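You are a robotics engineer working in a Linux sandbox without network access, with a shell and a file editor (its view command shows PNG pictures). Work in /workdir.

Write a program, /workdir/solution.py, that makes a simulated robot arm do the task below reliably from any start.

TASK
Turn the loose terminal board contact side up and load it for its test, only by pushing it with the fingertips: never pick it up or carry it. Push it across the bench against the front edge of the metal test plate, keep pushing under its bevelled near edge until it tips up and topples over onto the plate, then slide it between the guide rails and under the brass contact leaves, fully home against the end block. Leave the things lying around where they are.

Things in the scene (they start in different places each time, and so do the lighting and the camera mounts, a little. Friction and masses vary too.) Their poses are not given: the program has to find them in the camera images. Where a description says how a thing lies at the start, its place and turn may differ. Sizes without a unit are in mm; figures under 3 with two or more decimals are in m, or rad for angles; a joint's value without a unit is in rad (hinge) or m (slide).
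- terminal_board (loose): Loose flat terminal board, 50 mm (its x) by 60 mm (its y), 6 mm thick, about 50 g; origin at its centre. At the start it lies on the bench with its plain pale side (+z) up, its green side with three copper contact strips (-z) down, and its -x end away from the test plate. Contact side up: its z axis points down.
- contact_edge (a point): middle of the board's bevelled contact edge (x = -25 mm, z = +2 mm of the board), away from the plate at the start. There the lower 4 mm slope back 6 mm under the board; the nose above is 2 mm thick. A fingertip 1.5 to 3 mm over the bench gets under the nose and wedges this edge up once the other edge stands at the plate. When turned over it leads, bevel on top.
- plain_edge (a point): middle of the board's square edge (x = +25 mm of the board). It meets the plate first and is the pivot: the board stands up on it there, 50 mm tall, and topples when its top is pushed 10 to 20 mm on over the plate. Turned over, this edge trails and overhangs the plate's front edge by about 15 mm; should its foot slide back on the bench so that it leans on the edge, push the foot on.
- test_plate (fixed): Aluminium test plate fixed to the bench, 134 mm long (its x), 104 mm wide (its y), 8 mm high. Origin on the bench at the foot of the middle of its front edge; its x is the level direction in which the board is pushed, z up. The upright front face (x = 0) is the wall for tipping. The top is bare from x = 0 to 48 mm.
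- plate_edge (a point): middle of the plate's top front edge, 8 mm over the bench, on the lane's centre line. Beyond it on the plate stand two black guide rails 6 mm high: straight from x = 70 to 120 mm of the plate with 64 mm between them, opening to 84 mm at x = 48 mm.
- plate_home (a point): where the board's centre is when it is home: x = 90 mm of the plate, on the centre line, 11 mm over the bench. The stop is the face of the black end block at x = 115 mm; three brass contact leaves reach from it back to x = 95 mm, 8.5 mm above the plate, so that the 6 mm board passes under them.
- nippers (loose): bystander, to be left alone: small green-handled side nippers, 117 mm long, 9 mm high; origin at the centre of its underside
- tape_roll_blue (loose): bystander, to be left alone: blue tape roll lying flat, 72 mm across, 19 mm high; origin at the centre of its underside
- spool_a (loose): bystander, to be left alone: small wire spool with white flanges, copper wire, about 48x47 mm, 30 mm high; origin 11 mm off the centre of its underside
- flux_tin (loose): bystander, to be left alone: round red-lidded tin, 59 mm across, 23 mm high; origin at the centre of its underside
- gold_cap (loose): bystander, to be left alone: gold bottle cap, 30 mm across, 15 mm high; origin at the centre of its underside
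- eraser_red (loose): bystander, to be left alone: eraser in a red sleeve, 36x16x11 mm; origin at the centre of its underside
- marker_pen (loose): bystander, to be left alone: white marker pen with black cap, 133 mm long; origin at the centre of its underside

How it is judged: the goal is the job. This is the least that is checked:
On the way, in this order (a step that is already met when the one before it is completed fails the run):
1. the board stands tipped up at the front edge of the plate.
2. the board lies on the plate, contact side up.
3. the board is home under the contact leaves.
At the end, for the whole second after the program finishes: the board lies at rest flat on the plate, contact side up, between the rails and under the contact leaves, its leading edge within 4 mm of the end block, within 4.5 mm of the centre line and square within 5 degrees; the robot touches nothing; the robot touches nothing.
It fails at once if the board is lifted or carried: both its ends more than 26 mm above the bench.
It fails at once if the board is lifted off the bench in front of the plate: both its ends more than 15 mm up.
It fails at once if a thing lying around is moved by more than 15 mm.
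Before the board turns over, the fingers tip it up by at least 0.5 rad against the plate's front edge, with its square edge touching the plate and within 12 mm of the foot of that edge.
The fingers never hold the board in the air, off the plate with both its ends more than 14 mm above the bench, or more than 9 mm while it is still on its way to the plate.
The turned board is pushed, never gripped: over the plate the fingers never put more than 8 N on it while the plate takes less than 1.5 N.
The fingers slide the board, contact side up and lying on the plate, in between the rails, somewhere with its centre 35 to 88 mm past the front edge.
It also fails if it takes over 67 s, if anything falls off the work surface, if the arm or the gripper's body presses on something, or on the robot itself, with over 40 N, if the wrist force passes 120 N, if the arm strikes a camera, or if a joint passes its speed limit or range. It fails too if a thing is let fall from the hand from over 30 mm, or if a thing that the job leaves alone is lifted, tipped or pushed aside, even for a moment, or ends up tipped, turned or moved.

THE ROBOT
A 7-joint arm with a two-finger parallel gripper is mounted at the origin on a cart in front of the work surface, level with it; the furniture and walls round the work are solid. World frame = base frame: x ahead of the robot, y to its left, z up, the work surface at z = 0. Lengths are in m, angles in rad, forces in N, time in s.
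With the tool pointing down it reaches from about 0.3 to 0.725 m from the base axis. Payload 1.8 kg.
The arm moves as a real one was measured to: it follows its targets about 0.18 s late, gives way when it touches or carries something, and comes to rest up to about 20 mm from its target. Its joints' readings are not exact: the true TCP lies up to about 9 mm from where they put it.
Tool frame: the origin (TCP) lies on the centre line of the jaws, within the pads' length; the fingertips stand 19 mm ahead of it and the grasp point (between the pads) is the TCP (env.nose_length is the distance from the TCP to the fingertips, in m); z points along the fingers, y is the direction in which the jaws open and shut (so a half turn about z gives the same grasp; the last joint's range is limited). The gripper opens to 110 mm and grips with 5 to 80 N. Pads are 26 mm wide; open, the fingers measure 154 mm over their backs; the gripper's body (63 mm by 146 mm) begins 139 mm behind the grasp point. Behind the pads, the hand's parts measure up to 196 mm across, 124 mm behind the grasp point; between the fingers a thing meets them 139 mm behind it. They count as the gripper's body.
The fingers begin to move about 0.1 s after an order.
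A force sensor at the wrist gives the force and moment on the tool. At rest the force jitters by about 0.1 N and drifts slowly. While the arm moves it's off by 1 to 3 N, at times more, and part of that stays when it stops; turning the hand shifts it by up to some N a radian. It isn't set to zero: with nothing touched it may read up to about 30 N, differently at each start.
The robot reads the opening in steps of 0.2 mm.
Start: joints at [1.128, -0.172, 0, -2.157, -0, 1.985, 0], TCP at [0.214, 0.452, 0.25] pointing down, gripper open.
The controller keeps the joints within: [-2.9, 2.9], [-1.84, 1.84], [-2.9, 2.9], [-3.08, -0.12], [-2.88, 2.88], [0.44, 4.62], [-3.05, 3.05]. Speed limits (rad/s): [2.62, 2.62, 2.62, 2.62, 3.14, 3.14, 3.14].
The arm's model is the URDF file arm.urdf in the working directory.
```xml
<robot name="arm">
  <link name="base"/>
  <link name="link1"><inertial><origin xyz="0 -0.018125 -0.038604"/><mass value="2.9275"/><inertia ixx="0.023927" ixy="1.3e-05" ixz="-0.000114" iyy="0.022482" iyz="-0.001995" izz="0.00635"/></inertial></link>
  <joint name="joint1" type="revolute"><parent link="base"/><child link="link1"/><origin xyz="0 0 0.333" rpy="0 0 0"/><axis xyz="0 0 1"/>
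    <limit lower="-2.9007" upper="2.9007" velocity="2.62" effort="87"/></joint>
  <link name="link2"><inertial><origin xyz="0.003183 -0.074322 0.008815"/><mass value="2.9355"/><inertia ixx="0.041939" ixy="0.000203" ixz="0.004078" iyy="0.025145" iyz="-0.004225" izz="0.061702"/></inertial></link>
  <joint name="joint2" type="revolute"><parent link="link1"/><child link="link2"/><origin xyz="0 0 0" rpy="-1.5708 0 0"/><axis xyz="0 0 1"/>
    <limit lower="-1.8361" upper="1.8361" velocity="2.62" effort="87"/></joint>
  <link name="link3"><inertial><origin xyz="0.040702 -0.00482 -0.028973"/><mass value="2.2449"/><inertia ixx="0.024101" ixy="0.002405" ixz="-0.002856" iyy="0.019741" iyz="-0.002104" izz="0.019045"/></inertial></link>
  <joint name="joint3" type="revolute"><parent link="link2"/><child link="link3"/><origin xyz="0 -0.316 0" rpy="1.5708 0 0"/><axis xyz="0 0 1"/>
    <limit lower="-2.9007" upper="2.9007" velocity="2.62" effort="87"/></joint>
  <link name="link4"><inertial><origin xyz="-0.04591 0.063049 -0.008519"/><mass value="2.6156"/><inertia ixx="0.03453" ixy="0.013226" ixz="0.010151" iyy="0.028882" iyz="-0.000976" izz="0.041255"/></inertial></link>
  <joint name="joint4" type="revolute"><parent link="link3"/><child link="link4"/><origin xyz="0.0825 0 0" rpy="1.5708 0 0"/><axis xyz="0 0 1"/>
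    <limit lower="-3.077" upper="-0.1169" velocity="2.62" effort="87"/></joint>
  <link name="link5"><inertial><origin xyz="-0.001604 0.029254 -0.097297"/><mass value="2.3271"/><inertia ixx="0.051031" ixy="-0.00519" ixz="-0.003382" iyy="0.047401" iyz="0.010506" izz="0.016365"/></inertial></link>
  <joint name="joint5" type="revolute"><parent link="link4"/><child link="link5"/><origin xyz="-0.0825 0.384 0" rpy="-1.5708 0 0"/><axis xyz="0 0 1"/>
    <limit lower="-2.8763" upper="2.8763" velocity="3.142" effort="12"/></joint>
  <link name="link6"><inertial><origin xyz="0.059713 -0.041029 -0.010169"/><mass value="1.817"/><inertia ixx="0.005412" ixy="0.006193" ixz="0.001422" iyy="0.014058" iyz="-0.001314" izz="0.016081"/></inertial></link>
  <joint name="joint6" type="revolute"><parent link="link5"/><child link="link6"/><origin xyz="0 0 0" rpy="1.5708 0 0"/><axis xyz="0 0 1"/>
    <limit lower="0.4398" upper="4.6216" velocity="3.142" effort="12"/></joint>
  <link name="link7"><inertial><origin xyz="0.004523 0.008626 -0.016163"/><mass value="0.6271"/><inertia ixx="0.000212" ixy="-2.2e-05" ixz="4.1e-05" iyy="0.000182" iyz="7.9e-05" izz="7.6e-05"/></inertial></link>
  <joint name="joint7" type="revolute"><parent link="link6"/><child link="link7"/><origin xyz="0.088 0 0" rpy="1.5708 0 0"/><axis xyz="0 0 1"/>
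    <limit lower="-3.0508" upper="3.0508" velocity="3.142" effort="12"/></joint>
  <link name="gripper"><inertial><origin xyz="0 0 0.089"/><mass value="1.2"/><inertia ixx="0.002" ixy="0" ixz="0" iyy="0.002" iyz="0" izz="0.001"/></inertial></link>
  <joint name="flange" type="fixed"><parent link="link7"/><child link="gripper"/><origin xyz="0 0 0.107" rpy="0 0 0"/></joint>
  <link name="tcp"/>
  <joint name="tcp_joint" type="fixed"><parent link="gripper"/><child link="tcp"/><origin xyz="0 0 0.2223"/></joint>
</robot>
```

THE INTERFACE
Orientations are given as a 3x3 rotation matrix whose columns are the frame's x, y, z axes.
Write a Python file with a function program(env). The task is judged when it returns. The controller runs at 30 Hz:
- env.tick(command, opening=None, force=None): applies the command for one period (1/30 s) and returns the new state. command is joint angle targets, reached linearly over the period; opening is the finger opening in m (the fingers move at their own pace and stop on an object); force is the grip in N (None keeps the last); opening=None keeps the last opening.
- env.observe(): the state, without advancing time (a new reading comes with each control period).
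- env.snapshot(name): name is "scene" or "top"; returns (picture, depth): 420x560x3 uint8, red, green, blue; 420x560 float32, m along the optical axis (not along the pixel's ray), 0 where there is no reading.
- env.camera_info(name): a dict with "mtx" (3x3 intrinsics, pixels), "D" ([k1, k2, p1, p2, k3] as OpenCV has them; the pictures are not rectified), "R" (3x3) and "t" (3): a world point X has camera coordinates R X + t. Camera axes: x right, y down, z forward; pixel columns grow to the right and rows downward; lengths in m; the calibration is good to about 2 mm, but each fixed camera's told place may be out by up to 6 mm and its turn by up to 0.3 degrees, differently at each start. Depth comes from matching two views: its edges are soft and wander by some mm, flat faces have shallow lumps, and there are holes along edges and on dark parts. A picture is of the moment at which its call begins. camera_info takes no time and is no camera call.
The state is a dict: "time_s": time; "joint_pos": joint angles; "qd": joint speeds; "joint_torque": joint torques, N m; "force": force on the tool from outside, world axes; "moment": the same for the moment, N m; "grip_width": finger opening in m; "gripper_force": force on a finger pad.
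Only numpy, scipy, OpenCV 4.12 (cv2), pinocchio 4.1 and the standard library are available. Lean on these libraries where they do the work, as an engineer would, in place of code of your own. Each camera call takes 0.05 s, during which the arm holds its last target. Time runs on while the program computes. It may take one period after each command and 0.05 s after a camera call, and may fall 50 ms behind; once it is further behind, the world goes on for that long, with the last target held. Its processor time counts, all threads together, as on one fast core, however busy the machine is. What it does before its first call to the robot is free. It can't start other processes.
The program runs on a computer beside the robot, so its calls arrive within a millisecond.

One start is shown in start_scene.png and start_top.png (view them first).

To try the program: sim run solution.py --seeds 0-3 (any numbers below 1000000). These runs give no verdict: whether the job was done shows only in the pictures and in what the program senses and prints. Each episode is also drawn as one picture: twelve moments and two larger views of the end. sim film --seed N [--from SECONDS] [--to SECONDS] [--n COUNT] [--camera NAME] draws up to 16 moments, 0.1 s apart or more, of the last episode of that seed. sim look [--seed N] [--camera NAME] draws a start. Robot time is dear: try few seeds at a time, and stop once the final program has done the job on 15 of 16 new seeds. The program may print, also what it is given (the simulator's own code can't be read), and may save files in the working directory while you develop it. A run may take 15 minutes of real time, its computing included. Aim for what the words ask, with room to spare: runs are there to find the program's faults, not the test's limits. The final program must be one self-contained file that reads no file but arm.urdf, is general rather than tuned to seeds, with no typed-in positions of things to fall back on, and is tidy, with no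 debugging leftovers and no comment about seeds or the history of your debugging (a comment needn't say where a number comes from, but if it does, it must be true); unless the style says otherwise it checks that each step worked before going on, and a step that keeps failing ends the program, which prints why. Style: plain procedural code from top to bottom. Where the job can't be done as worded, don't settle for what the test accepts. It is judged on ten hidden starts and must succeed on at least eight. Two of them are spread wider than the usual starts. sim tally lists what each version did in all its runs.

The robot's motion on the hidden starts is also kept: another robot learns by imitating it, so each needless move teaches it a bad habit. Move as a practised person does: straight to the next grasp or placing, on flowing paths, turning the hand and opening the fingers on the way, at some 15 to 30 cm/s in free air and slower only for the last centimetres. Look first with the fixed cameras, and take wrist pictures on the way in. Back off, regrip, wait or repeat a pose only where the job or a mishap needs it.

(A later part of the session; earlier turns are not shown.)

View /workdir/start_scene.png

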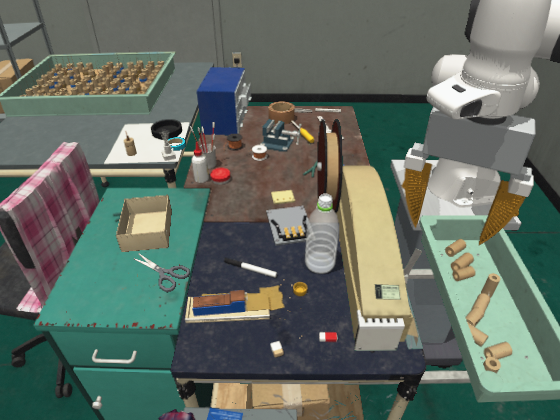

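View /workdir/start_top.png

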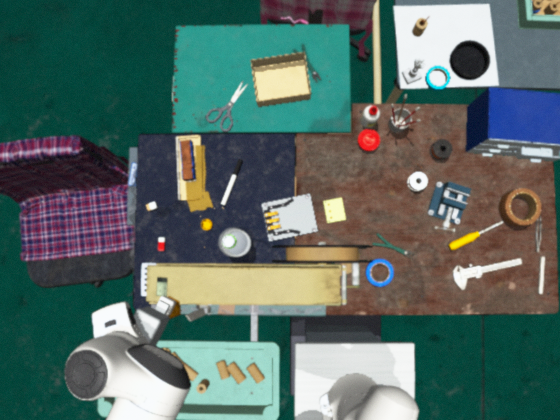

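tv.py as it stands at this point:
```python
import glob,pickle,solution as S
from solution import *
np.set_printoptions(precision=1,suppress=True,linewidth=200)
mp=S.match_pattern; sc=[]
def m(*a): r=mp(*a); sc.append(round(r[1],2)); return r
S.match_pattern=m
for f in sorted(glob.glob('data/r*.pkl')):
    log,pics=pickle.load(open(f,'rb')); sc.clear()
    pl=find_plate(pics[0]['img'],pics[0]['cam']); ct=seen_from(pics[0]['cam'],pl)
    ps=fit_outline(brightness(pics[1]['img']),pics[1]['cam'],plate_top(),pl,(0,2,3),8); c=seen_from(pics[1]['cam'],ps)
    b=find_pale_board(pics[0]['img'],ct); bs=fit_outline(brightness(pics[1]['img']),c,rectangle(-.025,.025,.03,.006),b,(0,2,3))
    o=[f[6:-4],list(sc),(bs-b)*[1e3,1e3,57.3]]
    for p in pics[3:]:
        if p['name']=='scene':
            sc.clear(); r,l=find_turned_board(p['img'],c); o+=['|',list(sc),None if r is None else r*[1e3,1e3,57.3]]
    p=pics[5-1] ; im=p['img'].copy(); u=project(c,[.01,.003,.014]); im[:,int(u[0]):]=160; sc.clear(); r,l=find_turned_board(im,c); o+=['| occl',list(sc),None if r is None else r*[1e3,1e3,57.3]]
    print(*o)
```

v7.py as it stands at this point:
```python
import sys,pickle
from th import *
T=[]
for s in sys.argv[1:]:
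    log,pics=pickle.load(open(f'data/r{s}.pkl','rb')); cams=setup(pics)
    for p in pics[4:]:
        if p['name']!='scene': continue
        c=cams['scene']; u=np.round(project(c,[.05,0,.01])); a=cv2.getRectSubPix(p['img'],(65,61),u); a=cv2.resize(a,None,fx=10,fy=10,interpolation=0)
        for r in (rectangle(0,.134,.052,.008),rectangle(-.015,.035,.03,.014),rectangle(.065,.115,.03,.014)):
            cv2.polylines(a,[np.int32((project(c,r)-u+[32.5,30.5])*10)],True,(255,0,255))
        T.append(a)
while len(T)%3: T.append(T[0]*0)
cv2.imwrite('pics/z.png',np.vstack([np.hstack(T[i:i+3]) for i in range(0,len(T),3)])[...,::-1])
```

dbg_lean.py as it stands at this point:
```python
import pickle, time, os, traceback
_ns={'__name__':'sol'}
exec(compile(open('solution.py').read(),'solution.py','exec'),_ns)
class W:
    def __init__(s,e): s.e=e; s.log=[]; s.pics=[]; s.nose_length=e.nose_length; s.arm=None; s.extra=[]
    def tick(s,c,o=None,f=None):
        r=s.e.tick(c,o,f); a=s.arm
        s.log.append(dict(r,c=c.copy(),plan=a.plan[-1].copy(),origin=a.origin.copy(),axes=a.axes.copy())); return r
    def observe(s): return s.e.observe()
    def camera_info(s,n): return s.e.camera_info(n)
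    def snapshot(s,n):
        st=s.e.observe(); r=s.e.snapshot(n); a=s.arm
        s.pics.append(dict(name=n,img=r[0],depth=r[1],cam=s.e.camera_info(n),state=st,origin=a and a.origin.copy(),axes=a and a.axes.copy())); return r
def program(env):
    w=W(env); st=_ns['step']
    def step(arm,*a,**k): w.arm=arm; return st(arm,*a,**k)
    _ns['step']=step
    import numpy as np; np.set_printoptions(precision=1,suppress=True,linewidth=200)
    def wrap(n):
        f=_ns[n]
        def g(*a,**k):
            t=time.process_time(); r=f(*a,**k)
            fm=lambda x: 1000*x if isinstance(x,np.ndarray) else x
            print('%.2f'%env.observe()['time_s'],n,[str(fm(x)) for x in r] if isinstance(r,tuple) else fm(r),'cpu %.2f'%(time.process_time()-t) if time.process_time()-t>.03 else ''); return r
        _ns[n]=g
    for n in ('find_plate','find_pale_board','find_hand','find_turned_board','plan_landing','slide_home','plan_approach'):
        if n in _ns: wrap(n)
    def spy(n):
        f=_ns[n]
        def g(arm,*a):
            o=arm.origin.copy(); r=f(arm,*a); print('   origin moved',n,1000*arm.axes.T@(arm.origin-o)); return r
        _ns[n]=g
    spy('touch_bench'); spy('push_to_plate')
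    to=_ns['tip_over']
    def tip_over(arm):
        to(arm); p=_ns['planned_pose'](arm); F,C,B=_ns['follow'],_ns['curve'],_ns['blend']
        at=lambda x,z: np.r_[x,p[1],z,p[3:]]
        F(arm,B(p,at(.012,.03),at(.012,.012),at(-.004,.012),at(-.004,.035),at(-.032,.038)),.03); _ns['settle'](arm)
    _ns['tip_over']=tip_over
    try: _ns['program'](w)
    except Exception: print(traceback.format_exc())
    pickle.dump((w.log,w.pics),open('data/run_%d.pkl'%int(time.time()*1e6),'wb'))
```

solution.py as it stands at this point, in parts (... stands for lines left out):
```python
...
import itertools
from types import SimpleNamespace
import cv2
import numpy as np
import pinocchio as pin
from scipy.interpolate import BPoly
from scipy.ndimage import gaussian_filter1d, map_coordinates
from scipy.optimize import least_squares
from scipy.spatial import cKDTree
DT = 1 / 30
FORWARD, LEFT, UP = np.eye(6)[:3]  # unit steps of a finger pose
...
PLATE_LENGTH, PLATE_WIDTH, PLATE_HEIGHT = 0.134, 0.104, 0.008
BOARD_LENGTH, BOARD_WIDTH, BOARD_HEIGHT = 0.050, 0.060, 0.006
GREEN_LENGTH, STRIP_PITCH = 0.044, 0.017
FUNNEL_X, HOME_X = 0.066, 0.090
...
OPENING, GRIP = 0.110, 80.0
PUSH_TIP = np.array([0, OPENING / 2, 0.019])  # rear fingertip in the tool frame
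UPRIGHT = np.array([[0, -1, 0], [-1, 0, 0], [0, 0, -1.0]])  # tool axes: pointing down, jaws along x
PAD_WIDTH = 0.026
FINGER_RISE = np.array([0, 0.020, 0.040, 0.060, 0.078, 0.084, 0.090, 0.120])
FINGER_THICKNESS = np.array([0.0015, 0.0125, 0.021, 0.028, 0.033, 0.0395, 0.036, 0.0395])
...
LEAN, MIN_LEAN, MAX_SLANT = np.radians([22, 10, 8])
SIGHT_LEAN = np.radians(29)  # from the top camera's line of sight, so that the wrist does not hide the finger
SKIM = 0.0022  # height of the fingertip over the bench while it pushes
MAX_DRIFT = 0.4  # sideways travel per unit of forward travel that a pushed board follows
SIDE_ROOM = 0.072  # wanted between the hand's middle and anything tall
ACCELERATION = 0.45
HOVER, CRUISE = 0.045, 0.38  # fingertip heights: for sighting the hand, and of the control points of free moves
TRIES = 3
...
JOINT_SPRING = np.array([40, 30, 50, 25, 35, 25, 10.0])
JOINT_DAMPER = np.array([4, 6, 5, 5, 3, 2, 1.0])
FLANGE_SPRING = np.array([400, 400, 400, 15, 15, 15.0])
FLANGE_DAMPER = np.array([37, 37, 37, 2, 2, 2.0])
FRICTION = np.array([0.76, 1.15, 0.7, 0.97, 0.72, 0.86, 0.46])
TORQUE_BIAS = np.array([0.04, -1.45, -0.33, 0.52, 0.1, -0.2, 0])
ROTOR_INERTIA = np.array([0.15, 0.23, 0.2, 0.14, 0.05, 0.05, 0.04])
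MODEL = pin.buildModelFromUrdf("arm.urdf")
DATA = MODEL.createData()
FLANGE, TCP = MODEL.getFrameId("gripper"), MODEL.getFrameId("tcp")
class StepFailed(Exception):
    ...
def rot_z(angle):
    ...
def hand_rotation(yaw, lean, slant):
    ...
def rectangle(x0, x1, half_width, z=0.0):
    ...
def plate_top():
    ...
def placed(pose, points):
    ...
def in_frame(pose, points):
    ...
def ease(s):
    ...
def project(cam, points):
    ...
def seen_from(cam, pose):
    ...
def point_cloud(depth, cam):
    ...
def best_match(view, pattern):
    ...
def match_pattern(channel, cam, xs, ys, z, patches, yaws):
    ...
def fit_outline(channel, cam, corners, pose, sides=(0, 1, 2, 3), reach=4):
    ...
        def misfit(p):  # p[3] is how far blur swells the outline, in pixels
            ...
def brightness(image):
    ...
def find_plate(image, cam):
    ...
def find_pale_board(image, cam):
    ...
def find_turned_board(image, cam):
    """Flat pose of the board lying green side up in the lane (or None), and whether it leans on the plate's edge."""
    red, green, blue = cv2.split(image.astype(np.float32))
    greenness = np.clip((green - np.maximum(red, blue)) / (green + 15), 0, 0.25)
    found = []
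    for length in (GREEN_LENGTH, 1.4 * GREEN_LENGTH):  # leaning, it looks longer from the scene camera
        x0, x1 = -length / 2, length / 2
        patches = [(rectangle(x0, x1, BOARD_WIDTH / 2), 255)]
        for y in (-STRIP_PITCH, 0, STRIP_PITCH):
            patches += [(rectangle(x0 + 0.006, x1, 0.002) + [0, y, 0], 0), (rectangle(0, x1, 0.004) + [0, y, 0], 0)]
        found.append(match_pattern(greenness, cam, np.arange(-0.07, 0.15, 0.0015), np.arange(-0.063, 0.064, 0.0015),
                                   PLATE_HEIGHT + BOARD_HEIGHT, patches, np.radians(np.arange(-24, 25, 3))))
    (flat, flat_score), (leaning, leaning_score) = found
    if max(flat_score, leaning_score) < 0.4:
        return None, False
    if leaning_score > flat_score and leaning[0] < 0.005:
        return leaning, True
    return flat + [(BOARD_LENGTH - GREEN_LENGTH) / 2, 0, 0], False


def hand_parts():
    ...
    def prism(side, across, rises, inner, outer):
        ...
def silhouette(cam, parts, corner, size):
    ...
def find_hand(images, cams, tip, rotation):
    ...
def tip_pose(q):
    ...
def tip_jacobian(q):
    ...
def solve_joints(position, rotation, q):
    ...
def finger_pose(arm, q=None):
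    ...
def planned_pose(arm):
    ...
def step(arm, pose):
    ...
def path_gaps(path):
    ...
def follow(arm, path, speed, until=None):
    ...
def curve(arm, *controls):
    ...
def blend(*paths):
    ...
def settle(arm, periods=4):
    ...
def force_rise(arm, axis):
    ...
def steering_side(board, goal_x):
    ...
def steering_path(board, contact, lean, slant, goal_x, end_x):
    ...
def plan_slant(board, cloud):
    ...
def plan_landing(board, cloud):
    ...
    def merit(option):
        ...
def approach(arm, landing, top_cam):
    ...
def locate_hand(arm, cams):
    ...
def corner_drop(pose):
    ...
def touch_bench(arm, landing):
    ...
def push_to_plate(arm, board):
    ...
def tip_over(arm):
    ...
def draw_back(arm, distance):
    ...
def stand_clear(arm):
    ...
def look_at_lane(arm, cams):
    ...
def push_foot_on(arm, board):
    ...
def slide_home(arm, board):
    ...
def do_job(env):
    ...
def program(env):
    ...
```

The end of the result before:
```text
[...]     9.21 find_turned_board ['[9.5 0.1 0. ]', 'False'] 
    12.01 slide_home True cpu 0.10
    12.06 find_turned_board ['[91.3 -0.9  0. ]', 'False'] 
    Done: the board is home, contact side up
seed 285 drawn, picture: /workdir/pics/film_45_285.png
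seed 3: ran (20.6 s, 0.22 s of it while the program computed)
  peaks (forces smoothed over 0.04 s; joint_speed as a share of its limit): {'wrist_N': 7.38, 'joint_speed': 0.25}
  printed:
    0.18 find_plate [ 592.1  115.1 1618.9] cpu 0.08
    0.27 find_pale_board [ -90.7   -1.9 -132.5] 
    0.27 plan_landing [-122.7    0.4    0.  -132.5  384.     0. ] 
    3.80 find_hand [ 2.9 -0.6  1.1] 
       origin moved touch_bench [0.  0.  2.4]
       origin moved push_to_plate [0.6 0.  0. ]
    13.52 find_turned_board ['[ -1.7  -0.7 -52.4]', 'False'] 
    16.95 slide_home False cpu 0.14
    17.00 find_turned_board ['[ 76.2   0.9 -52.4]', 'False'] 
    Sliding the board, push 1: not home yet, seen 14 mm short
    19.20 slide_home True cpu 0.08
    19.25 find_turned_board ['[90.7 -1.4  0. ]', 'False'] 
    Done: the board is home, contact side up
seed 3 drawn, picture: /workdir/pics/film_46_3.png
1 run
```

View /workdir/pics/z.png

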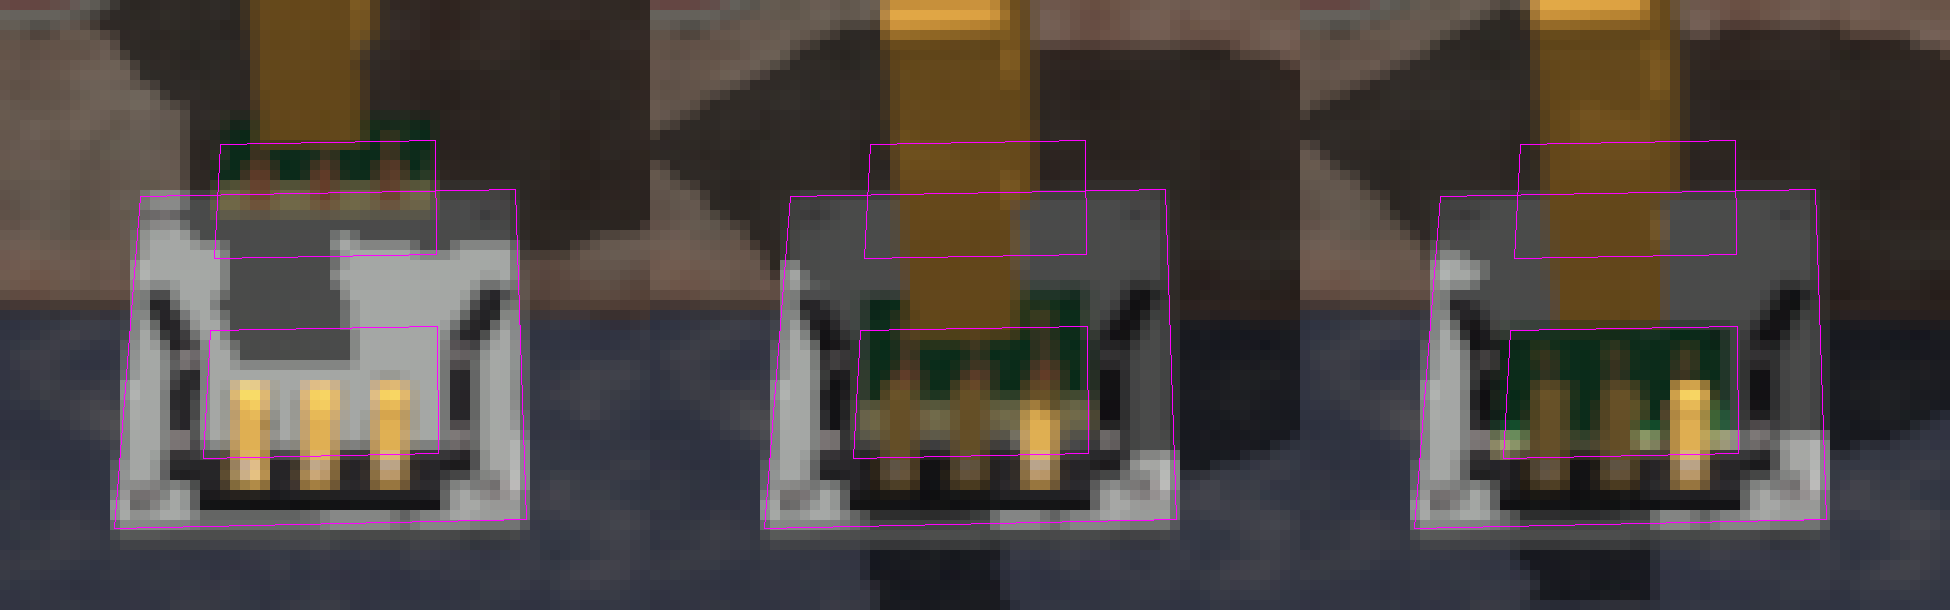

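```bash
cd /workdir; python - <<'E'
s=open('solution.py').read()
def rep(a,b):
    global s
    assert a in s,a
    s=s.replace(a,b)
rep("1.4 * GREEN_LENGTH):  # leaning, it looks longer from the scene camera","0.6 * GREEN_LENGTH):  # leaning, it is foreshortened in the scene picture")
rep('''    if leaning_score > flat_score and leaning[0] < 0.005:
        return leaning, True
    return flat + [(BOARD_LENGTH - GREEN_LENGTH) / 2, 0, 0], False
''','''    flat[0] += (BOARD_LENGTH - GREEN_LENGTH) / 2
    if flat[0] < 0.002 or (leaning_score > flat_score and leaning[0] < 0.003):
        return leaning, True
    return flat, False
''')
open('solution.py','w').write(s)
E
python tv.py | cut -d'|' -f1,3,4; sed -i 's/at(-.004,.012),at(-.004,.035)/at(.001,.012),at(.001,.035)/' dbg_lean.py; sim run dbg_lean.py --seeds 5; mv data/run_*.pkl data/r5.pkl; python v7.py 5
```

View /workdir/pics/z.png

```bash
cd /workdir; cat solution.py
```

```text
1 [0.89, 0.98] [ 0.2  0.2 -0.1] | [0.86, 0.75] [10.  -0.1  0. ] | [0.87, 0.8] [89.5  0.1  0. ] 
128 [0.91, 0.97] [-0.2  0.4  0.4] | [0.79, 0.76] [11.3  1.2  0. ] | [0.81, 0.74] [90.9  0.8  0. ] 
134 [0.88, 0.98] [-0.4  0.7  0.1] | [0.87, 0.78] [10.4 -0.   0. ] | [0.88, 0.81] [90.3  0.8  0. ] 
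14 [0.9, 0.98] [0.4 0.1 0.2] | [0.86, 0.74] [10.3 -0.   0. ] | [0.88, 0.78] [90.1  0.6  0. ] 
200 [0.9, 0.97] [-1.4 -0.  -0.4] | [0.81, 0.74] [ 9.2 -1.5  0. ] | [0.86, 0.77] [91.6 -0.1  0. ] 
208 [0.89, 0.96] [-1.8 -0.5  0. ] | [0.77, 0.75] [10.   1.3  0. ] | [0.8, 0.75] [90.  -0.8  0. ] 
21 [0.91, 0.96] [-0.5 -0.1  0. ] | [0.8, 0.63] [ 8.8 -0.2  0. ] | [0.83, 0.69] [90.1 -1.5  0. ] 
219 [0.89, 0.97] [-0.6  0.2  0.1] | [0.81, 0.7] [9.3 1.4 0. ] | [0.81, 0.72] [89.7  1.3  0. ] 
283 [0.88, 0.96] [-1.2  0.8  0.1] | [0.84, 0.73] [ 9.2 -0.7  0. ] | [0.82, 0.76] [90.5 -0.6  0. ] 
285 [0.86, 0.96] [-1.1 -0.7 -0.8] | [0.86, 0.75] [9.5 0.1 0. ] | [0.87, 0.8] [91.3 -0.9  0. ] 
3 [0.89, 0.98] [-1.7  1.3 -0.3] | [0.59, 0.71] [-11.1  -0.3  -3. ] | [0.68, 0.65] [76.2  0.9 -3. ] 
6 [0.88, 0.97] [-0.2 -0.1  0.1] | [0.87, 0.79] [ 8.3 -0.2  0. ] | [0.88, 0.78] [90.6  0.9  0. ] 
8 [0.89, 0.96] [-1.2 -0.7  0.3] | [0.79, 0.76] [10.3 -1.1  0. ] | [0.82, 0.74] [91.4  0.9  0. ] 
9 [0.88, 0.95] [ 0.5  0.5 -0.6] | [0.88, 0.76] [7.9 2.6 0. ] | [0.89, 0.79] [89.   1.1  0. ] 
seed 5: ran (20.51 s, 0.16 s of it while the program computed)
  peaks (forces smoothed over 0.04 s; joint_speed as a share of its limit): {'wrist_N': 5.59, 'joint_speed': 0.26}
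  printed:
    0.17 find_plate [ 525.2   22.5 1439.4] cpu 0.08
    0.26 find_pale_board [ -91.9   -2.1 -184.6] 
    0.26 plan_landing [-123.9    1.1    0.  -184.6  384.     0. ] 
    3.96 find_hand [ 3.4 -1.4  1.7] 
       origin moved touch_bench [0.  0.  2.8]
       origin moved push_to_plate [ 0.9 -0.   0. ]
    13.71 find_turned_board ['[-14.3  -1.1  52.4]', 'True'] 
    16.29 find_turned_board ['[ 8.4 -2.2  0. ]', 'False'] 
    Sliding the board, push 1: not home yet, seen 82 mm short
    19.16 slide_home True cpu 0.11
    19.21 find_turned_board ['[90.2 -0.   0. ]', 'False'] 
    Done: the board is home, contact side up
seed 5 drawn, picture: /workdir/pics/film_47_5.png
1 run
```

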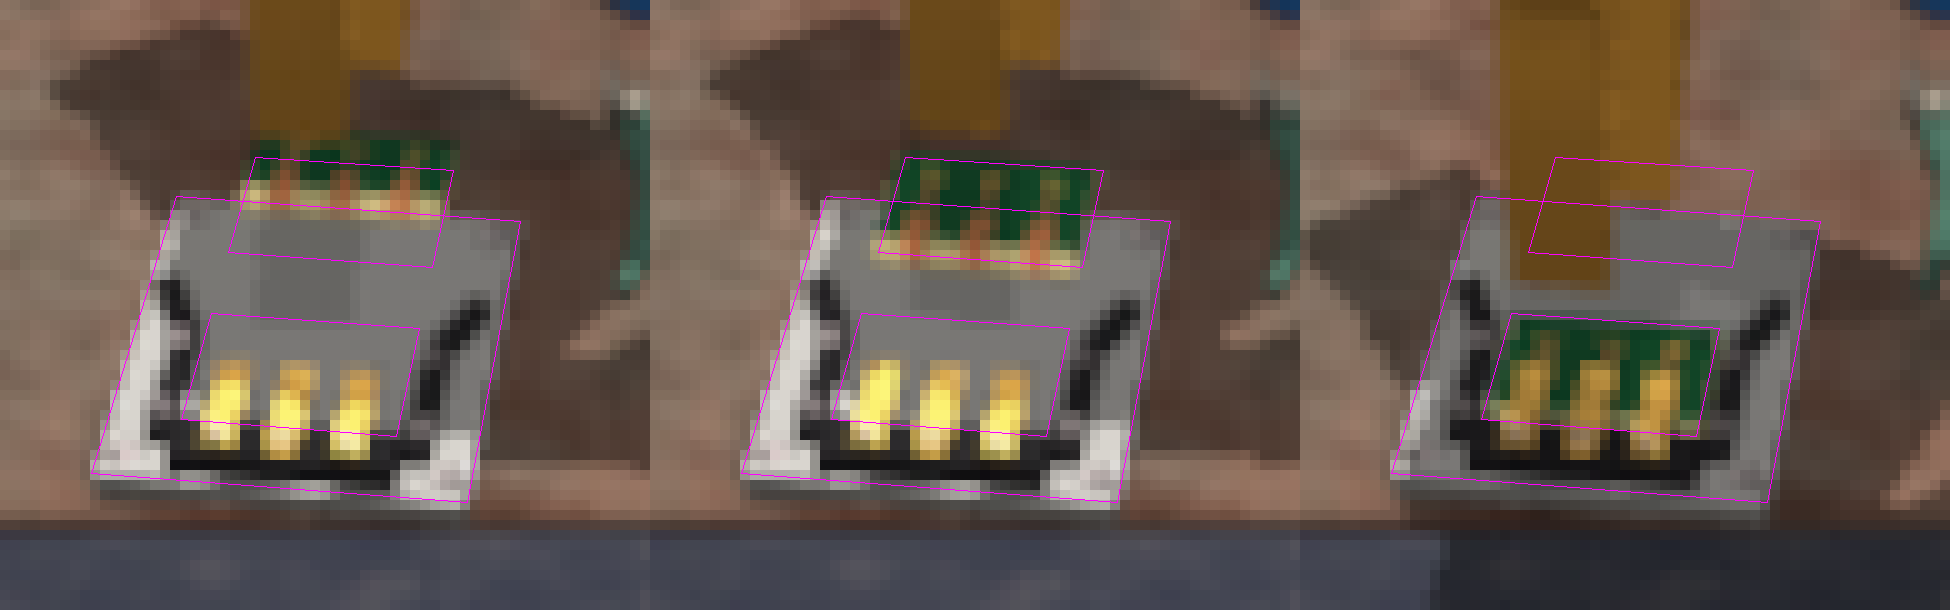

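```text
"""Tip a terminal board over on to its test plate and slide it home, by pushing only.

The jaws stay open along the lane and the hand leans back, so that the rear fingertip reaches
under the board's nose while the front finger rides high above the work.
Positions are in the plate's frame (x along the lane, z up) unless said otherwise.
A flat pose is (x, y, yaw); a finger pose is (x, y, z, yaw, lean, slant) of the rear fingertip's edge:
lean tips the hand backwards, slant tips it to the right.
"""
import itertools
from types import SimpleNamespace

import cv2
import numpy as np
import pinocchio as pin
from scipy.interpolate import BPoly
from scipy.ndimage import gaussian_filter1d, map_coordinates
from scipy.optimize import least_squares
from scipy.spatial import cKDTree

DT = 1 / 30
FORWARD, LEFT, UP = np.eye(6)[:3]  # unit steps of a finger pose

# Plate and board.
PLATE_LENGTH, PLATE_WIDTH, PLATE_HEIGHT = 0.134, 0.104, 0.008
BOARD_LENGTH, BOARD_WIDTH, BOARD_HEIGHT = 0.050, 0.060, 0.006
GREEN_LENGTH, STRIP_PITCH = 0.044, 0.017
FUNNEL_X, HOME_X = 0.066, 0.090

# Hand.
OPENING, GRIP = 0.110, 80.0
PUSH_TIP = np.array([0, OPENING / 2, 0.019])  # rear fingertip in the tool frame
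UPRIGHT = np.array([[0, -1, 0], [-1, 0, 0], [0, 0, -1.0]])  # tool axes: pointing down, jaws along x
PAD_WIDTH = 0.026
FINGER_RISE = np.array([0, 0.020, 0.040, 0.060, 0.078, 0.084, 0.090, 0.120])
FINGER_THICKNESS = np.array([0.0015, 0.0125, 0.021, 0.028, 0.033, 0.0395, 0.036, 0.0395])

# Way of working.
LEAN, MIN_LEAN, MAX_SLANT = np.radians([22, 10, 8])
SIGHT_LEAN = np.radians(29)  # from the top camera's line of sight, so that the wrist does not hide the finger
SKIM = 0.0022  # height of the fingertip over the bench while it pushes
MAX_DRIFT = 0.4  # sideways travel per unit of forward travel that a pushed board follows
SIDE_ROOM = 0.072  # wanted between the hand's middle and anything tall
ACCELERATION = 0.45
HOVER, CRUISE = 0.045, 0.38  # fingertip heights: for sighting the hand, and of the control points of free moves
TRIES = 3

# The arm's own servo (joint and flange springs and dampers) and its friction, fitted to logged moves.
JOINT_SPRING = np.array([40, 30, 50, 25, 35, 25, 10.0])
JOINT_DAMPER = np.array([4, 6, 5, 5, 3, 2, 1.0])
FLANGE_SPRING = np.array([400, 400, 400, 15, 15, 15.0])
FLANGE_DAMPER = np.array([37, 37, 37, 2, 2, 2.0])
FRICTION = np.array([0.76, 1.15, 0.7, 0.97, 0.72, 0.86, 0.46])
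TORQUE_BIAS = np.array([0.04, -1.45, -0.33, 0.52, 0.1, -0.2, 0])
ROTOR_INERTIA = np.array([0.15, 0.23, 0.2, 0.14, 0.05, 0.05, 0.04])

MODEL = pin.buildModelFromUrdf("arm.urdf")
DATA = MODEL.createData()
FLANGE, TCP = MODEL.getFrameId("gripper"), MODEL.getFrameId("tcp")


class StepFailed(Exception):
    """A step of the job did not work."""


# ---------------------------------------------------------------- geometry

def rot_z(angle):
    return pin.rpy.rpyToMatrix(0, 0, angle)


def hand_rotation(yaw, lean, slant):
    return pin.rpy.rpyToMatrix(slant, -lean, yaw) @ UPRIGHT


def rectangle(x0, x1, half_width, z=0.0):
    return np.array([[x0, -half_width, z], [x1, -half_width, z], [x1, half_width, z], [x0, half_width, z]])


def plate_top():
    return rectangle(0, PLATE_LENGTH, PLATE_WIDTH / 2, PLATE_HEIGHT)


def placed(pose, points):
    return points @ rot_z(pose[2]).T + [pose[0], pose[1], 0]


def in_frame(pose, points):
    return (points - [pose[0], pose[1], 0]) @ rot_z(pose[2])


def ease(s):
    s = np.clip(s, 0, 1)
    return s**3 * (10 - 15 * s + 6 * s * s)


# ---------------------------------------------------------------- vision

def project(cam, points):
    p = np.asarray(points) @ cam["R"].T + cam["t"]
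    n = p[..., :2] / p[..., 2:]
    r2 = (n**2).sum(-1, keepdims=True)
    k1, k2, _, _, k3 = cam["D"]
    return n * (1 + r2 * (k1 + r2 * (k2 + r2 * k3))) * np.diag(cam["mtx"])[:2] + cam["mtx"][:2, 2]


def seen_from(cam, pose):
    """The same camera, for points given in the frame of a flat pose."""
    return dict(cam, R=cam["R"] @ rot_z(pose[2]), t=cam["t"] + cam["R"] @ [pose[0], pose[1], 0])


def point_cloud(depth, cam):
    rows, cols = np.nonzero(depth)
    rays = cv2.undistortPoints(np.c_[cols, rows].astype(np.float32)[:, None], cam["mtx"], cam["D"])[:, 0]
    return (np.c_[rays, np.ones(len(rays))] * depth[rows, cols, None] - cam["t"]) @ cam["R"]


def best_match(view, pattern):
    """Sub-pixel (column, row) of a pattern's corner in a view, and its correlation there."""
    grain = np.float32(np.indices(view.shape).sum(0) % 2 * (0.1 * np.ptp(view) + 0.01))  # lets blank areas score 0
    scores = cv2.matchTemplate(view + grain, pattern, cv2.TM_CCOEFF_NORMED)
    _, score, _, (i, j) = cv2.minMaxLoc(scores[1:-1, 1:-1])
    before, after = scores[[j + 1, j], [i, i + 1]], scores[[j + 1, j + 2], [i + 2, i + 1]]
    fraction = 0.5 * (after - before) / np.maximum(2 * score - before - after, 1e-6)
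    return np.array([i + 1, j + 1]) + np.clip(fraction, -0.5, 0.5), score


def match_pattern(channel, cam, xs, ys, z, patches, yaws):
    """Best flat pose and score of a pattern of (polygon, shade) patches in the plane at height z."""
    grid = np.dstack([*np.meshgrid(xs, ys), np.full((len(ys), len(xs)), z)])
    view = cv2.remap(channel, project(cam, grid).astype(np.float32), None, cv2.INTER_LINEAR)
    cell = xs[1] - xs[0]
    half = int(np.linalg.norm(patches[0][0], axis=1).max() / cell) + 2
    best_score, best_pose = -1, None
    for yaw in yaws:
        pattern = np.zeros((2 * half + 1, 2 * half + 1), np.uint8)
        for polygon, shade in patches:
            corners = placed((0, 0, yaw), polygon)[:, :2] / cell + half
            cv2.fillPoly(pattern, [np.int32(16 * corners)], shade, cv2.LINE_AA, 4)
        pattern = cv2.GaussianBlur(pattern.astype(np.float32), (0, 0), 0.8)
        (i, j), score = best_match(view, pattern)
        if score > best_score:
            best_score, best_pose = score, np.array([xs[half] + i * cell, ys[half] + j * cell, yaw])
    return best_pose, best_score


def fit_outline(channel, cam, corners, pose, sides=(0, 1, 2, 3), reach=4):
    """Refine the flat pose of a bright rectangle from its edges, to a fraction of a pixel."""
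    s = np.linspace(0.12, 0.88, 16)[:, None]
    along = np.vstack([np.tile(corners[(i + 1) % 4] - corners[i], (len(s), 1)) for i in sides])
    points = np.repeat(corners[list(sides)], len(s), axis=0) + np.tile(s, (len(sides), 1)) * along
    for span in (reach, 2.5, 2):
        pixels = project(cam, placed(pose, points))
        tangent = project(cam, placed(pose, points + 0.01 * along)) - pixels
        outward = tangent[:, ::-1] * [-1, 1] / np.linalg.norm(tangent, axis=1, keepdims=True)
        steps = np.arange(-span, span + 0.01, 0.1)
        inner, outer = (map_coordinates(channel, (pixels[:, None] + (steps + o)[:, None] * outward[:, None]).T[::-1],
                                        order=1).T for o in (-0.75, 0.75))
        peak = (inner - outer).max(1)
        weight = np.clip(inner - outer - 0.6 * peak[:, None], 0, None) + 1e-9
        edge = weight @ steps / weight.sum(1)
        clear = peak > 0.4 * np.median(peak)

        def misfit(p):  # p[3] is how far blur swells the outline, in pixels
            gaps = ((project(cam, placed(p, points)) - pixels) * outward).sum(1) + p[3] - edge
            return np.r_[gaps[clear], [p[3]] * 4]

        pose = least_squares(misfit, np.r_[pose, 0], loss="cauchy", f_scale=0.5, x_scale=[1e-3, 1e-3, 0.02, 1]).x[:3]
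    return pose


def brightness(image):
    return image.mean(2, dtype=np.float32)


def find_plate(image, cam):
    """World pose of the plate."""
    middle = np.array([PLATE_LENGTH / 2, 0, 0])
    rail = np.array([[48, 42, 0], [70, 32, 0], [120, 32, 0], [120, 38, 0], [70, 38, 0], [48, 48, 0]]) / 1000
    patches = [(plate_top() * [1, 1, 0], 255), (rail, 0), (rail * [1, -1, 1], 0),
               (rectangle(0.115, 0.125, 0.036), 0), (rectangle(0.095, 0.120, 0.022), 90)]
    pose, score = match_pattern(image.min(2).astype(np.float32), cam, np.arange(0.2, 0.88, 0.004),
                                np.arange(-0.55, 0.6, 0.004), PLATE_HEIGHT,
                                [(p - middle, shade) for p, shade in patches], np.radians(np.arange(0, 360, 6)))
    if score < 0.7:
        raise StepFailed("the test plate is not in view")
    pose[:2] = placed(pose, -middle)[:2]
    return fit_outline(brightness(image), cam, plate_top(), pose)


def find_pale_board(image, cam):
    """Flat pose of the board lying pale side up in front of the plate."""
    yellow = np.clip(image[..., :2].min(2) - 0.6 * image[..., 2], 0, None).astype(np.float32)
    face = rectangle(-BOARD_LENGTH / 2, BOARD_LENGTH / 2, BOARD_WIDTH / 2)
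    pose, score = match_pattern(yellow, cam, np.arange(-0.25, 0.03, 0.002), np.arange(-0.12, 0.12, 0.002),
                                BOARD_HEIGHT, [(face, 255)], np.radians(np.arange(-45, 46, 5)))
    if score < 0.65:
        raise StepFailed("no board lies pale side up in front of the plate")
    return fit_outline(brightness(image), cam, face + [0, 0, BOARD_HEIGHT], pose)


def find_turned_board(image, cam):
    """Flat pose of the board lying green side up in the lane (or None), and whether it leans on the plate's edge."""
    red, green, blue = cv2.split(image.astype(np.float32))
    greenness = np.clip((green - np.maximum(red, blue)) / (green + 15), 0, 0.25)
    found = []
    for length in (GREEN_LENGTH, 0.6 * GREEN_LENGTH):  # leaning, it is foreshortened in the scene picture
        x0, x1 = -length / 2, length / 2
        patches = [(rectangle(x0, x1, BOARD_WIDTH / 2), 255)]
        for y in (-STRIP_PITCH, 0, STRIP_PITCH):
            patches += [(rectangle(x0 + 0.006, x1, 0.002) + [0, y, 0], 0), (rectangle(0, x1, 0.004) + [0, y, 0], 0)]
        found.append(match_pattern(greenness, cam, np.arange(-0.07, 0.15, 0.0015), np.arange(-0.063, 0.064, 0.0015),
                                   PLATE_HEIGHT + BOARD_HEIGHT, patches, np.radians(np.arange(-24, 25, 3))))
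    (flat, flat_score), (leaning, leaning_score) = found
    if max(flat_score, leaning_score) < 0.4:
        return None, False
    flat[0] += (BOARD_LENGTH - GREEN_LENGTH) / 2
    if flat[0] < 0.002 or (leaning_score > flat_score and leaning[0] < 0.003):
        return leaning, True
    return flat, False


def hand_parts():
    """Corner points, from the rear fingertip in tool axes, of the convex pieces of the fingers and of the rest."""
    def prism(side, across, rises, inner, outer):
        return np.array([[x, side * (OPENING / 2 + y) - OPENING / 2, -rise] for x in (-across / 2, across / 2)
                         for rise, a, b in zip(rises, inner, outer) for y in (a, b)])

    fingers = [prism(side, PAD_WIDTH, FINGER_RISE[i:i + 2], (0, 0), FINGER_THICKNESS[i:i + 2])
               for side in (-1, 1) for i in range(len(FINGER_RISE) - 1)]
    mounts = [prism(side, 0.032, (0.120, 0.158), (0.011, 0.011), (0.043, 0.043)) for side in (-1, 1)]
    body = prism(1, 0.063, (0.158, 0.230), (-0.128, -0.128), (0.018, 0.018))
    return fingers, mounts + [body]


def silhouette(cam, parts, corner, size):
    """Soft mask of convex parts in a picture window of the given top left corner and (width, height)."""
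    mask = np.zeros(4 * size[::-1], np.uint8)
    for part in parts:
        pixels = (project(cam, part) - corner) * 4 + 1.5
        cv2.fillConvexPoly(mask, cv2.convexHull(np.int32(np.round(pixels))), 1)
    return cv2.GaussianBlur(cv2.resize(mask.astype(np.float32), size, interpolation=cv2.INTER_AREA), (0, 0), 0.7)


def find_hand(images, cams, tip, rotation):
    """How far the orange fingers stand from the place the joint readings give them."""
    fingers, rest = ([tip + part @ rotation.T for part in parts] for parts in hand_parts())
    front_finger = fingers[:len(fingers) // 2]
    middle = np.vstack(front_finger).mean(0)
    search, rows, shifts = 14, [], []
    for name, cam in cams.items():
        red, green, blue = cv2.split(images[name].astype(np.float32))
        orange = np.clip(np.minimum(green - blue, 1.5 * (red - green)) / (red + 10), 0.1, 0.36)
        shown = front_finger if name == "top" else fingers  # from above the arm hides the rear finger
        pixels = project(cam, np.vstack(shown))
        corner = np.floor(pixels.min(0)) - 5
        size = np.int32(pixels.max(0) - corner + 6)
        pattern = silhouette(cam, shown, corner, size) * (1 - silhouette(cam, rest, corner, size))
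        window = cv2.getRectSubPix(orange, size + 2 * search, corner + (size - 1) / 2)
        place, score = best_match(window, pattern)
        if score < 0.5:
            raise StepFailed(f"the fingers cannot be made out in the {name} picture")
        shifts.extend(place - search)
        rows.append((project(cam, middle + 0.001 * np.eye(3)) - project(cam, middle)).T / 0.001)
    return np.linalg.lstsq(np.vstack(rows), shifts, rcond=None)[0]


# ---------------------------------------------------------------- motion

def tip_pose(q):
    pin.framesForwardKinematics(MODEL, DATA, q)
    tool = DATA.oMf[TCP]
    return tool.act(PUSH_TIP), tool.rotation.copy()


def tip_jacobian(q):
    jac = pin.computeFrameJacobian(MODEL, DATA, q, TCP, pin.LOCAL_WORLD_ALIGNED).copy()
    jac[:3] -= pin.skew(tip_pose(q)[1] @ PUSH_TIP) @ jac[3:]
    return jac


def solve_joints(position, rotation, q):
    for _ in range(3):
        p, r = tip_pose(q)
        jac = tip_jacobian(q)
        jac[:, 2] = 0  # the elbow stays upright
        error = np.r_[position - p, pin.log3(rotation @ r.T)]
        q = q + jac.T @ np.linalg.solve(jac @ jac.T + 1e-4 * np.eye(6), error)
    return np.clip(q, MODEL.lowerPositionLimit + 0.06, MODEL.upperPositionLimit - 0.06)


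def finger_pose(arm, q=None):
    """The finger pose for joint angles q (by default the measured ones)."""
    p, r = tip_pose(arm.state["joint_pos"] if q is None else q)
    slant, pitch, yaw = pin.rpy.matrixToRpy(arm.axes.T @ r @ UPRIGHT.T)
    return np.r_[arm.axes.T @ (p - arm.origin), yaw, -pitch, slant]


def planned_pose(arm):
    return finger_pose(arm, arm.plan[-1])


def step(arm, pose):
    """One control period towards a finger pose, making up for the servo's softness, lag and friction."""
    plan, q = arm.plan, arm.state["joint_pos"]
    plan.append(solve_joints(arm.origin + arm.axes @ pose[:3], arm.axes @ hand_rotation(*pose[3:]), plan[-1]))
    speed = (plan[-1] - plan[-3]) / (2 * DT)
    acceleration = np.clip((plan[-1] - 2 * plan[-2] + plan[-3]) / DT**2, -4, 4)
    error = 0.8 * plan[-5] + 0.2 * plan[-6] - q  # a command shows in the readings about three periods later
    speed_error = (plan[-4] - plan[-6]) / (2 * DT) - arm.state["qd"]

    jac = pin.computeFrameJacobian(MODEL, DATA, q, FLANGE, pin.LOCAL_WORLD_ALIGNED)
    spring = np.diag(JOINT_SPRING) + jac.T * FLANGE_SPRING @ jac
    damper = np.diag(JOINT_DAMPER) + jac.T * FLANGE_DAMPER @ jac
    inertia = pin.crba(MODEL, DATA, q) + np.diag(ROTOR_INERTIA)
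    tip = tip_jacobian(q)[:3]
    tip_error = tip.T @ tip @ error
    arm.trim = np.clip(arm.trim + DT * (spring @ error + 400 * tip_error), -2.5, 2.5)
    torque = (inertia @ acceleration + damper @ (speed + 0.5 * speed_error) + TORQUE_BIAS + arm.trim
              + 0.92 * FRICTION * np.tanh((speed + 1.5 * error) / 0.005) + 0.4 * spring @ error + 120 * tip_error)
    arm.state = arm.env.tick(plan[-2] + np.linalg.solve(spring, torque), OPENING, GRIP)
    arm.forces.append(arm.axes.T @ arm.state["force"])


def path_gaps(path):
    return np.linalg.norm(np.diff(path, axis=0) * [1, 1, 1, 0.12, 0.12, 0.12], axis=1) + 1e-9


def follow(arm, path, speed, until=None):
    """Run from rest along a dense path of finger poses; `speed` is one limit, or one for each pose.

    Returns True if `until` cut the move short.
    """
    gaps = path_gaps(path)
    limit = np.broadcast_to(speed, len(path)).astype(float)
    limit[[0, -1]] = 0
    for i, gap in enumerate(gaps):
        limit[i + 1] = min(limit[i + 1], np.sqrt(limit[i]**2 + 2 * ACCELERATION * gap))
    for i, gap in reversed(list(enumerate(gaps))):
        limit[i] = min(limit[i], np.sqrt(limit[i + 1]**2 + 2 * ACCELERATION * gap))
    times = np.r_[0, np.cumsum(2 * gaps / (limit[1:] + limit[:-1]))]
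    for t in np.linspace(0, times[-1], int(times[-1] / DT) + 2)[1:]:
        step(arm, np.array([np.interp(t, times, column) for column in path.T]))
        if until and until():
            return True
    return False


def curve(arm, *controls):
    """The Bezier path from the planned pose over the control poses."""
    return BPoly(np.vstack([planned_pose(arm), *controls])[:, None], [0, 1])(ease(np.linspace(0, 1, 200)))


def blend(*paths):
    """Join paths into one, evenly sampled and with its corners rounded off over a few millimetres."""
    path = np.vstack(paths)
    run = np.r_[0, np.cumsum(path_gaps(path))]
    even = np.arange(-0.004, run[-1] + 0.004, 0.0005)
    path = np.array([np.interp(even, run, column) for column in path.T]).T
    return gaussian_filter1d(path, 3, axis=0, mode="nearest")


def settle(arm, periods=4):
    pose = planned_pose(arm)
    for _ in range(periods):
        step(arm, pose)


def force_rise(arm, axis):
    """How much the wrist force along an axis has changed in the last few tenths of a second."""
    forces = np.array(arm.forces[-22:])[:, axis]
    return forces[-2:].mean() - np.median(forces[:-8])


# ---------------------------------------------------------------- the steps of the job

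def steering_side(board, goal_x):
    """How far off the middle of its edge to push a board, so that it follows the finger to the centre line."""
    travel = max(goal_x - board[0], 0.015)
    drift = np.clip(-board[1] / travel, -MAX_DRIFT, MAX_DRIFT)
    gyration_squared = (BOARD_LENGTH**2 + BOARD_WIDTH**2) / 12
    centre_of_push = gyration_squared * board[2] / travel - BOARD_LENGTH / 2 * (drift - board[2] / 2)
    return np.clip(0.6 * centre_of_push, -0.007, 0.007)


def steering_path(board, contact, lean, slant, goal_x, end_x):
    """Finger poses that push at `contact` (board frame), bring the board in line by goal_x and go on to end_x."""
    travel = max(goal_x - board[0], 0.005)
    shift = np.clip(-board[1], -MAX_DRIFT * travel, MAX_DRIFT * travel)
    path = []
    for x in np.arange(board[0], end_x, 0.0005):
        s = min((x - board[0]) / travel, 1)
        pose = (x, board[1] + s * shift, (1 - s) * board[2])
        path.append(np.r_[placed(pose, contact), pose[2], lean + s * (LEAN - lean), slant])
    return np.array(path)


def plan_slant(board, cloud):
    """Sideways tilt that keeps the gripper's body away from tall things beside the lane."""
    tall = cloud[(cloud[:, 2] > 0.10) & (cloud[:, 2] < 0.30)]
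    beside = []
    for pose in (board, (0, 0, 0), (HOME_X, 0, 0)):
        x, y, _ = in_frame(pose, tall).T
        beside.extend(y[(x > -0.15) & (x < 0.10)])
    intrusions = [np.sort(np.r_[np.zeros(5), [SIDE_ROOM - side * y for y in beside if side * y > 0]])[-5]
                  for side in (1, -1)]  # the fifth nearest point on each side: the nearest may be strays
    return np.clip((intrusions[0] - intrusions[1]) / 0.17, -MAX_SLANT, MAX_SLANT)


def plan_landing(board, cloud):
    """Finger pose on the bench behind the board, placed to steer it to the lane and to clear its neighbours."""
    wanted_side = steering_side(board, -BOARD_LENGTH / 2)
    points = in_frame(board, cloud)
    points = points[(np.abs(points[:, 0] + 0.1) < 0.072) & (np.abs(points[:, 1]) < 0.06)]
    points[:, 2] -= np.percentile(points[:, 2], 30)
    near = cKDTree(points[:, :2]).query(points[:, :2], 12)[1]
    raised = np.median(points[near[:, :5], 2], axis=1) > 0.012
    x, y, height = points[raised, 0], points[raised, 1], points[near, 2].max(1)[raised]

    def merit(option):
        gap, side, lean = option
        back_height = FINGER_RISE * np.cos(lean) - FINGER_THICKNESS * np.sin(lean)
        back_reach = FINGER_RISE * np.sin(lean) + FINGER_THICKNESS * np.cos(lean)
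        behind = -BOARD_LENGTH / 2 - gap - np.interp(height, back_height, back_reach) - x
        clearance = np.maximum(behind, np.abs(y - side) - PAD_WIDTH / 2).min(initial=0.008)
        return clearance + 0.7 * gap + 0.005 * lean - 0.2 * abs(side - wanted_side)

    sides = np.r_[wanted_side, np.linspace(-0.008, 0.008, 9)]
    gap, side, lean = max(itertools.product((0.004, 0.007), sides, np.linspace(MIN_LEAN, LEAN, 4)), key=merit)
    return np.r_[placed(board, np.array([-BOARD_LENGTH / 2 - gap, side, 0])), board[2], lean, plan_slant(board, cloud)]


def approach(arm, landing, top_cam):
    """Swing over the things on the bench and come down above the landing place, in view of both cameras."""
    to_camera = rot_z(-landing[3]) @ (-top_cam["R"].T @ top_cam["t"] - landing[:3])
    lean = max(LEAN, SIGHT_LEAN - np.arctan2(to_camera[0], to_camera[2]))
    start, hover = planned_pose(arm), np.r_[landing[:2], HOVER, landing[3], lean, landing[5]]
    controls = [hover + (CRUISE - HOVER) * (UP - 1.5 * hover[5] * LEFT), hover]
    if np.linalg.norm(start[:2] - hover[:2]) > 0.25:
        away_from_robot = np.r_[arm.axes.T @ [0.25, 0, 0], 0, 0, 0]
        controls.insert(0, start + away_from_robot + (CRUISE - start[2]) * UP)
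    follow(arm, curve(arm, *controls), 0.30)
    settle(arm)


def locate_hand(arm, cams):
    """Tie the joint readings to the plate by seeing where the fingers stand."""
    tip, rotation = tip_pose(arm.state["joint_pos"])
    images = {name: arm.env.snapshot(name)[0] for name in cams}
    offset = find_hand(images, cams, arm.axes.T @ (tip - arm.origin), arm.axes.T @ rotation)
    arm.origin = arm.origin - arm.axes @ offset


def corner_drop(pose):
    """How far the slant puts the fingertip's lower corner below its middle."""
    return PAD_WIDTH / 2 * abs(np.sin(pose[5])) * np.cos(pose[4])


def touch_bench(arm, landing):
    """Come down behind the board until the fingertip feels the bench, and take that as zero height."""
    path = curve(arm, *(landing + z * UP for z in (0.04, 0.03, 0.02, 0.01, -0.012)))
    speed = np.interp(path[:, 2], (0.005, 0.03), (0.015, 0.10))
    if not follow(arm, path, speed, until=lambda: finger_pose(arm)[2] < 0.012 and force_rise(arm, 2) > 1.6):
        raise StepFailed("the fingertip did not feel the bench")
    height = finger_pose(arm)[2] - corner_drop(landing)
    arm.origin = arm.origin + [0, 0, height]


def push_to_plate(arm, board):
    """Push the board square and on to the centre line, until it is felt to stop at the plate."""
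    start = planned_pose(arm)
    side = in_frame(board, start[:3])[1]
    contact = np.array([-BOARD_LENGTH / 2, side, SKIM + corner_drop(start) / 3])
    stop_x = -BOARD_LENGTH / 2
    push = steering_path(board, contact, *start[4:], stop_x - 0.002, stop_x + 0.014)
    path = blend(curve(arm, start + (contact[2] - start[2]) * UP, push[0]), push)
    expected = stop_x + contact[0]
    speed = np.interp(path[:, 0] - expected, (-0.018, -0.004), (0.06, 0.02))
    if not follow(arm, path, speed, until=lambda: finger_pose(arm)[0] > expected - 0.008 and force_rise(arm, 0) < -1.8):
        raise StepFailed("the board was not felt to meet the plate")
    arm.origin = arm.origin + arm.axes[:, 0] * (finger_pose(arm)[0] - expected)


def tip_over(arm):
    """Keep pressing under the nose while rising about the square edge, then push the top over and draw back."""
    start = planned_pose(arm)
    angle = np.linspace(0, np.radians(40), 40)[:, None]
    arc = start + BOARD_LENGTH * ((1 - np.cos(angle)) * FORWARD + np.sin(angle) * UP)
    path = blend(arc, np.r_[0.006, arc[-1, 1:]])
    follow(arm, path, np.interp(path[:, 0], (-0.04, -0.03), (0.045, 0.06)))
    draw_back(arm, 0.038)


def draw_back(arm, distance):
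    """Take the fingers off the board, far enough for the scene camera to see it under them."""
    start = planned_pose(arm)
    back = start - distance * FORWARD
    follow(arm, curve(arm, back, back + (max(0.038, start[0] * 0.7) - start[2]) * UP), 0.15)
    settle(arm, 3)


def stand_clear(arm):
    """After a mishap, rise and move back until the top camera sees the whole lane."""
    start = planned_pose(arm)
    high = np.r_[-0.2, 0, 0.28, 0, LEAN, start[5]]
    follow(arm, curve(arm, start + 0.03 * UP - 0.006 * FORWARD, start + (high[2] - start[2]) * UP, high), 0.25)
    settle(arm)


def look_at_lane(arm, cams):
    return find_turned_board(arm.env.snapshot("scene")[0], cams["scene"])


def push_foot_on(arm, board):
    """Push the foot of a board that leans on the plate's edge, until the board drops flat on the plate."""
    start = planned_pose(arm)
    behind = np.r_[-0.052, board[1], SKIM + 0.001, 0, LEAN, start[5]]
    above = behind + (start[2] - behind[2]) * UP
    follow(arm, blend(curve(arm, above, above, behind, behind), np.r_[-0.016, behind[1:]]), 0.05)
    draw_back(arm, 0.02)


def slide_home(arm, board):
    """Push the turned board between the rails until it stops, and say whether it was felt to stop at home."""
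    in_line_x = FUNNEL_X - BOARD_LENGTH / 2
    start = planned_pose(arm)
    height = PLATE_HEIGHT + 0.0026 + corner_drop(start) / 3
    contact = np.array([-BOARD_LENGTH / 2, steering_side(board, in_line_x), height])
    push = steering_path(board, contact, LEAN, start[5], in_line_x, HOME_X + 0.012)
    behind = push[0] - 0.012 * FORWARD
    path = blend(curve(arm, behind + 0.01 * UP, behind, behind, push[0]), push)
    speed = np.interp(path[:, 0] + BOARD_LENGTH / 2 - HOME_X, (-0.022, -0.004), (0.08, 0.02))
    speed[path[:, 2] > contact[2] + 0.008] = 0.12
    blocked = follow(arm, path, speed, until=lambda: finger_pose(arm)[0] > push[0, 0] and force_rise(arm, 0) < -2.2)
    at_home = blocked and abs(finger_pose(arm)[0] + BOARD_LENGTH / 2 - HOME_X) < 0.0025
    draw_back(arm, 0.018)
    return at_home


def do_job(env):
    # Look. Each camera is tied to the plate as it sees it, which cancels the error in its told place.
    (top, depth), (scene, _) = env.snapshot("top"), env.snapshot("scene")
    top_cam, scene_cam = env.camera_info("top"), env.camera_info("scene")
    plate = find_plate(top, top_cam)
    plate_in_scene = fit_outline(brightness(scene), scene_cam, plate_top(), plate, sides=(0, 2, 3), reach=8)
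    cams = {"top": seen_from(top_cam, plate), "scene": seen_from(scene_cam, plate_in_scene)}
    cloud = point_cloud(depth, cams["top"])
    board = find_pale_board(top, cams["top"])

    # `origin` and `axes` give the plate's frame in the coordinates of the joint readings.
    x, y, yaw = (plate + plate_in_scene) / 2
    state = env.observe()
    arm = SimpleNamespace(env=env, state=state, plan=[state["joint_pos"]] * 6, trim=np.zeros(7), forces=[],
                          origin=np.array([x, y, 0]), axes=rot_z(yaw))

    # Push the board to the plate and turn it over.
    for attempt in range(1, TRIES + 1):
        try:
            landing = plan_landing(board, cloud)
            approach(arm, landing, cams["top"])
            locate_hand(arm, cams)
            touch_bench(arm, landing)
            push_to_plate(arm, board)
            tip_over(arm)
            board, leaning = look_at_lane(arm, cams)
            if board is None:
                raise StepFailed("it does not lie contact side up on the plate")
            break
        except StepFailed as why:
            print(f"Turning the board, try {attempt}: {why}")
            stand_clear(arm)
            board, leaning = look_at_lane(arm, cams)
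            if board is not None:
                break
            board = find_pale_board(env.snapshot("top")[0], cams["top"])
    else:
        raise StepFailed("the board could not be turned over")

    # Slide it home.
    for attempt in range(1, TRIES + 2):
        felt_home = False
        if leaning:
            push_foot_on(arm, board)
        else:
            felt_home = slide_home(arm, board)
        board, leaning = look_at_lane(arm, cams)
        if board is None:
            raise StepFailed("the turned board is no longer to be seen in the lane")
        if felt_home and abs(board[0] - HOME_X) < 0.006:
            return
        print(f"Sliding the board, push {attempt}: not home yet, seen {1000 * (HOME_X - board[0]):.0f} mm short")
    raise StepFailed("the board would not slide home")


def program(env):
    try:
        do_job(env)
        print("Done: the board is home, contact side up")
    except StepFailed as why:
        print("Stopped:", why)
```

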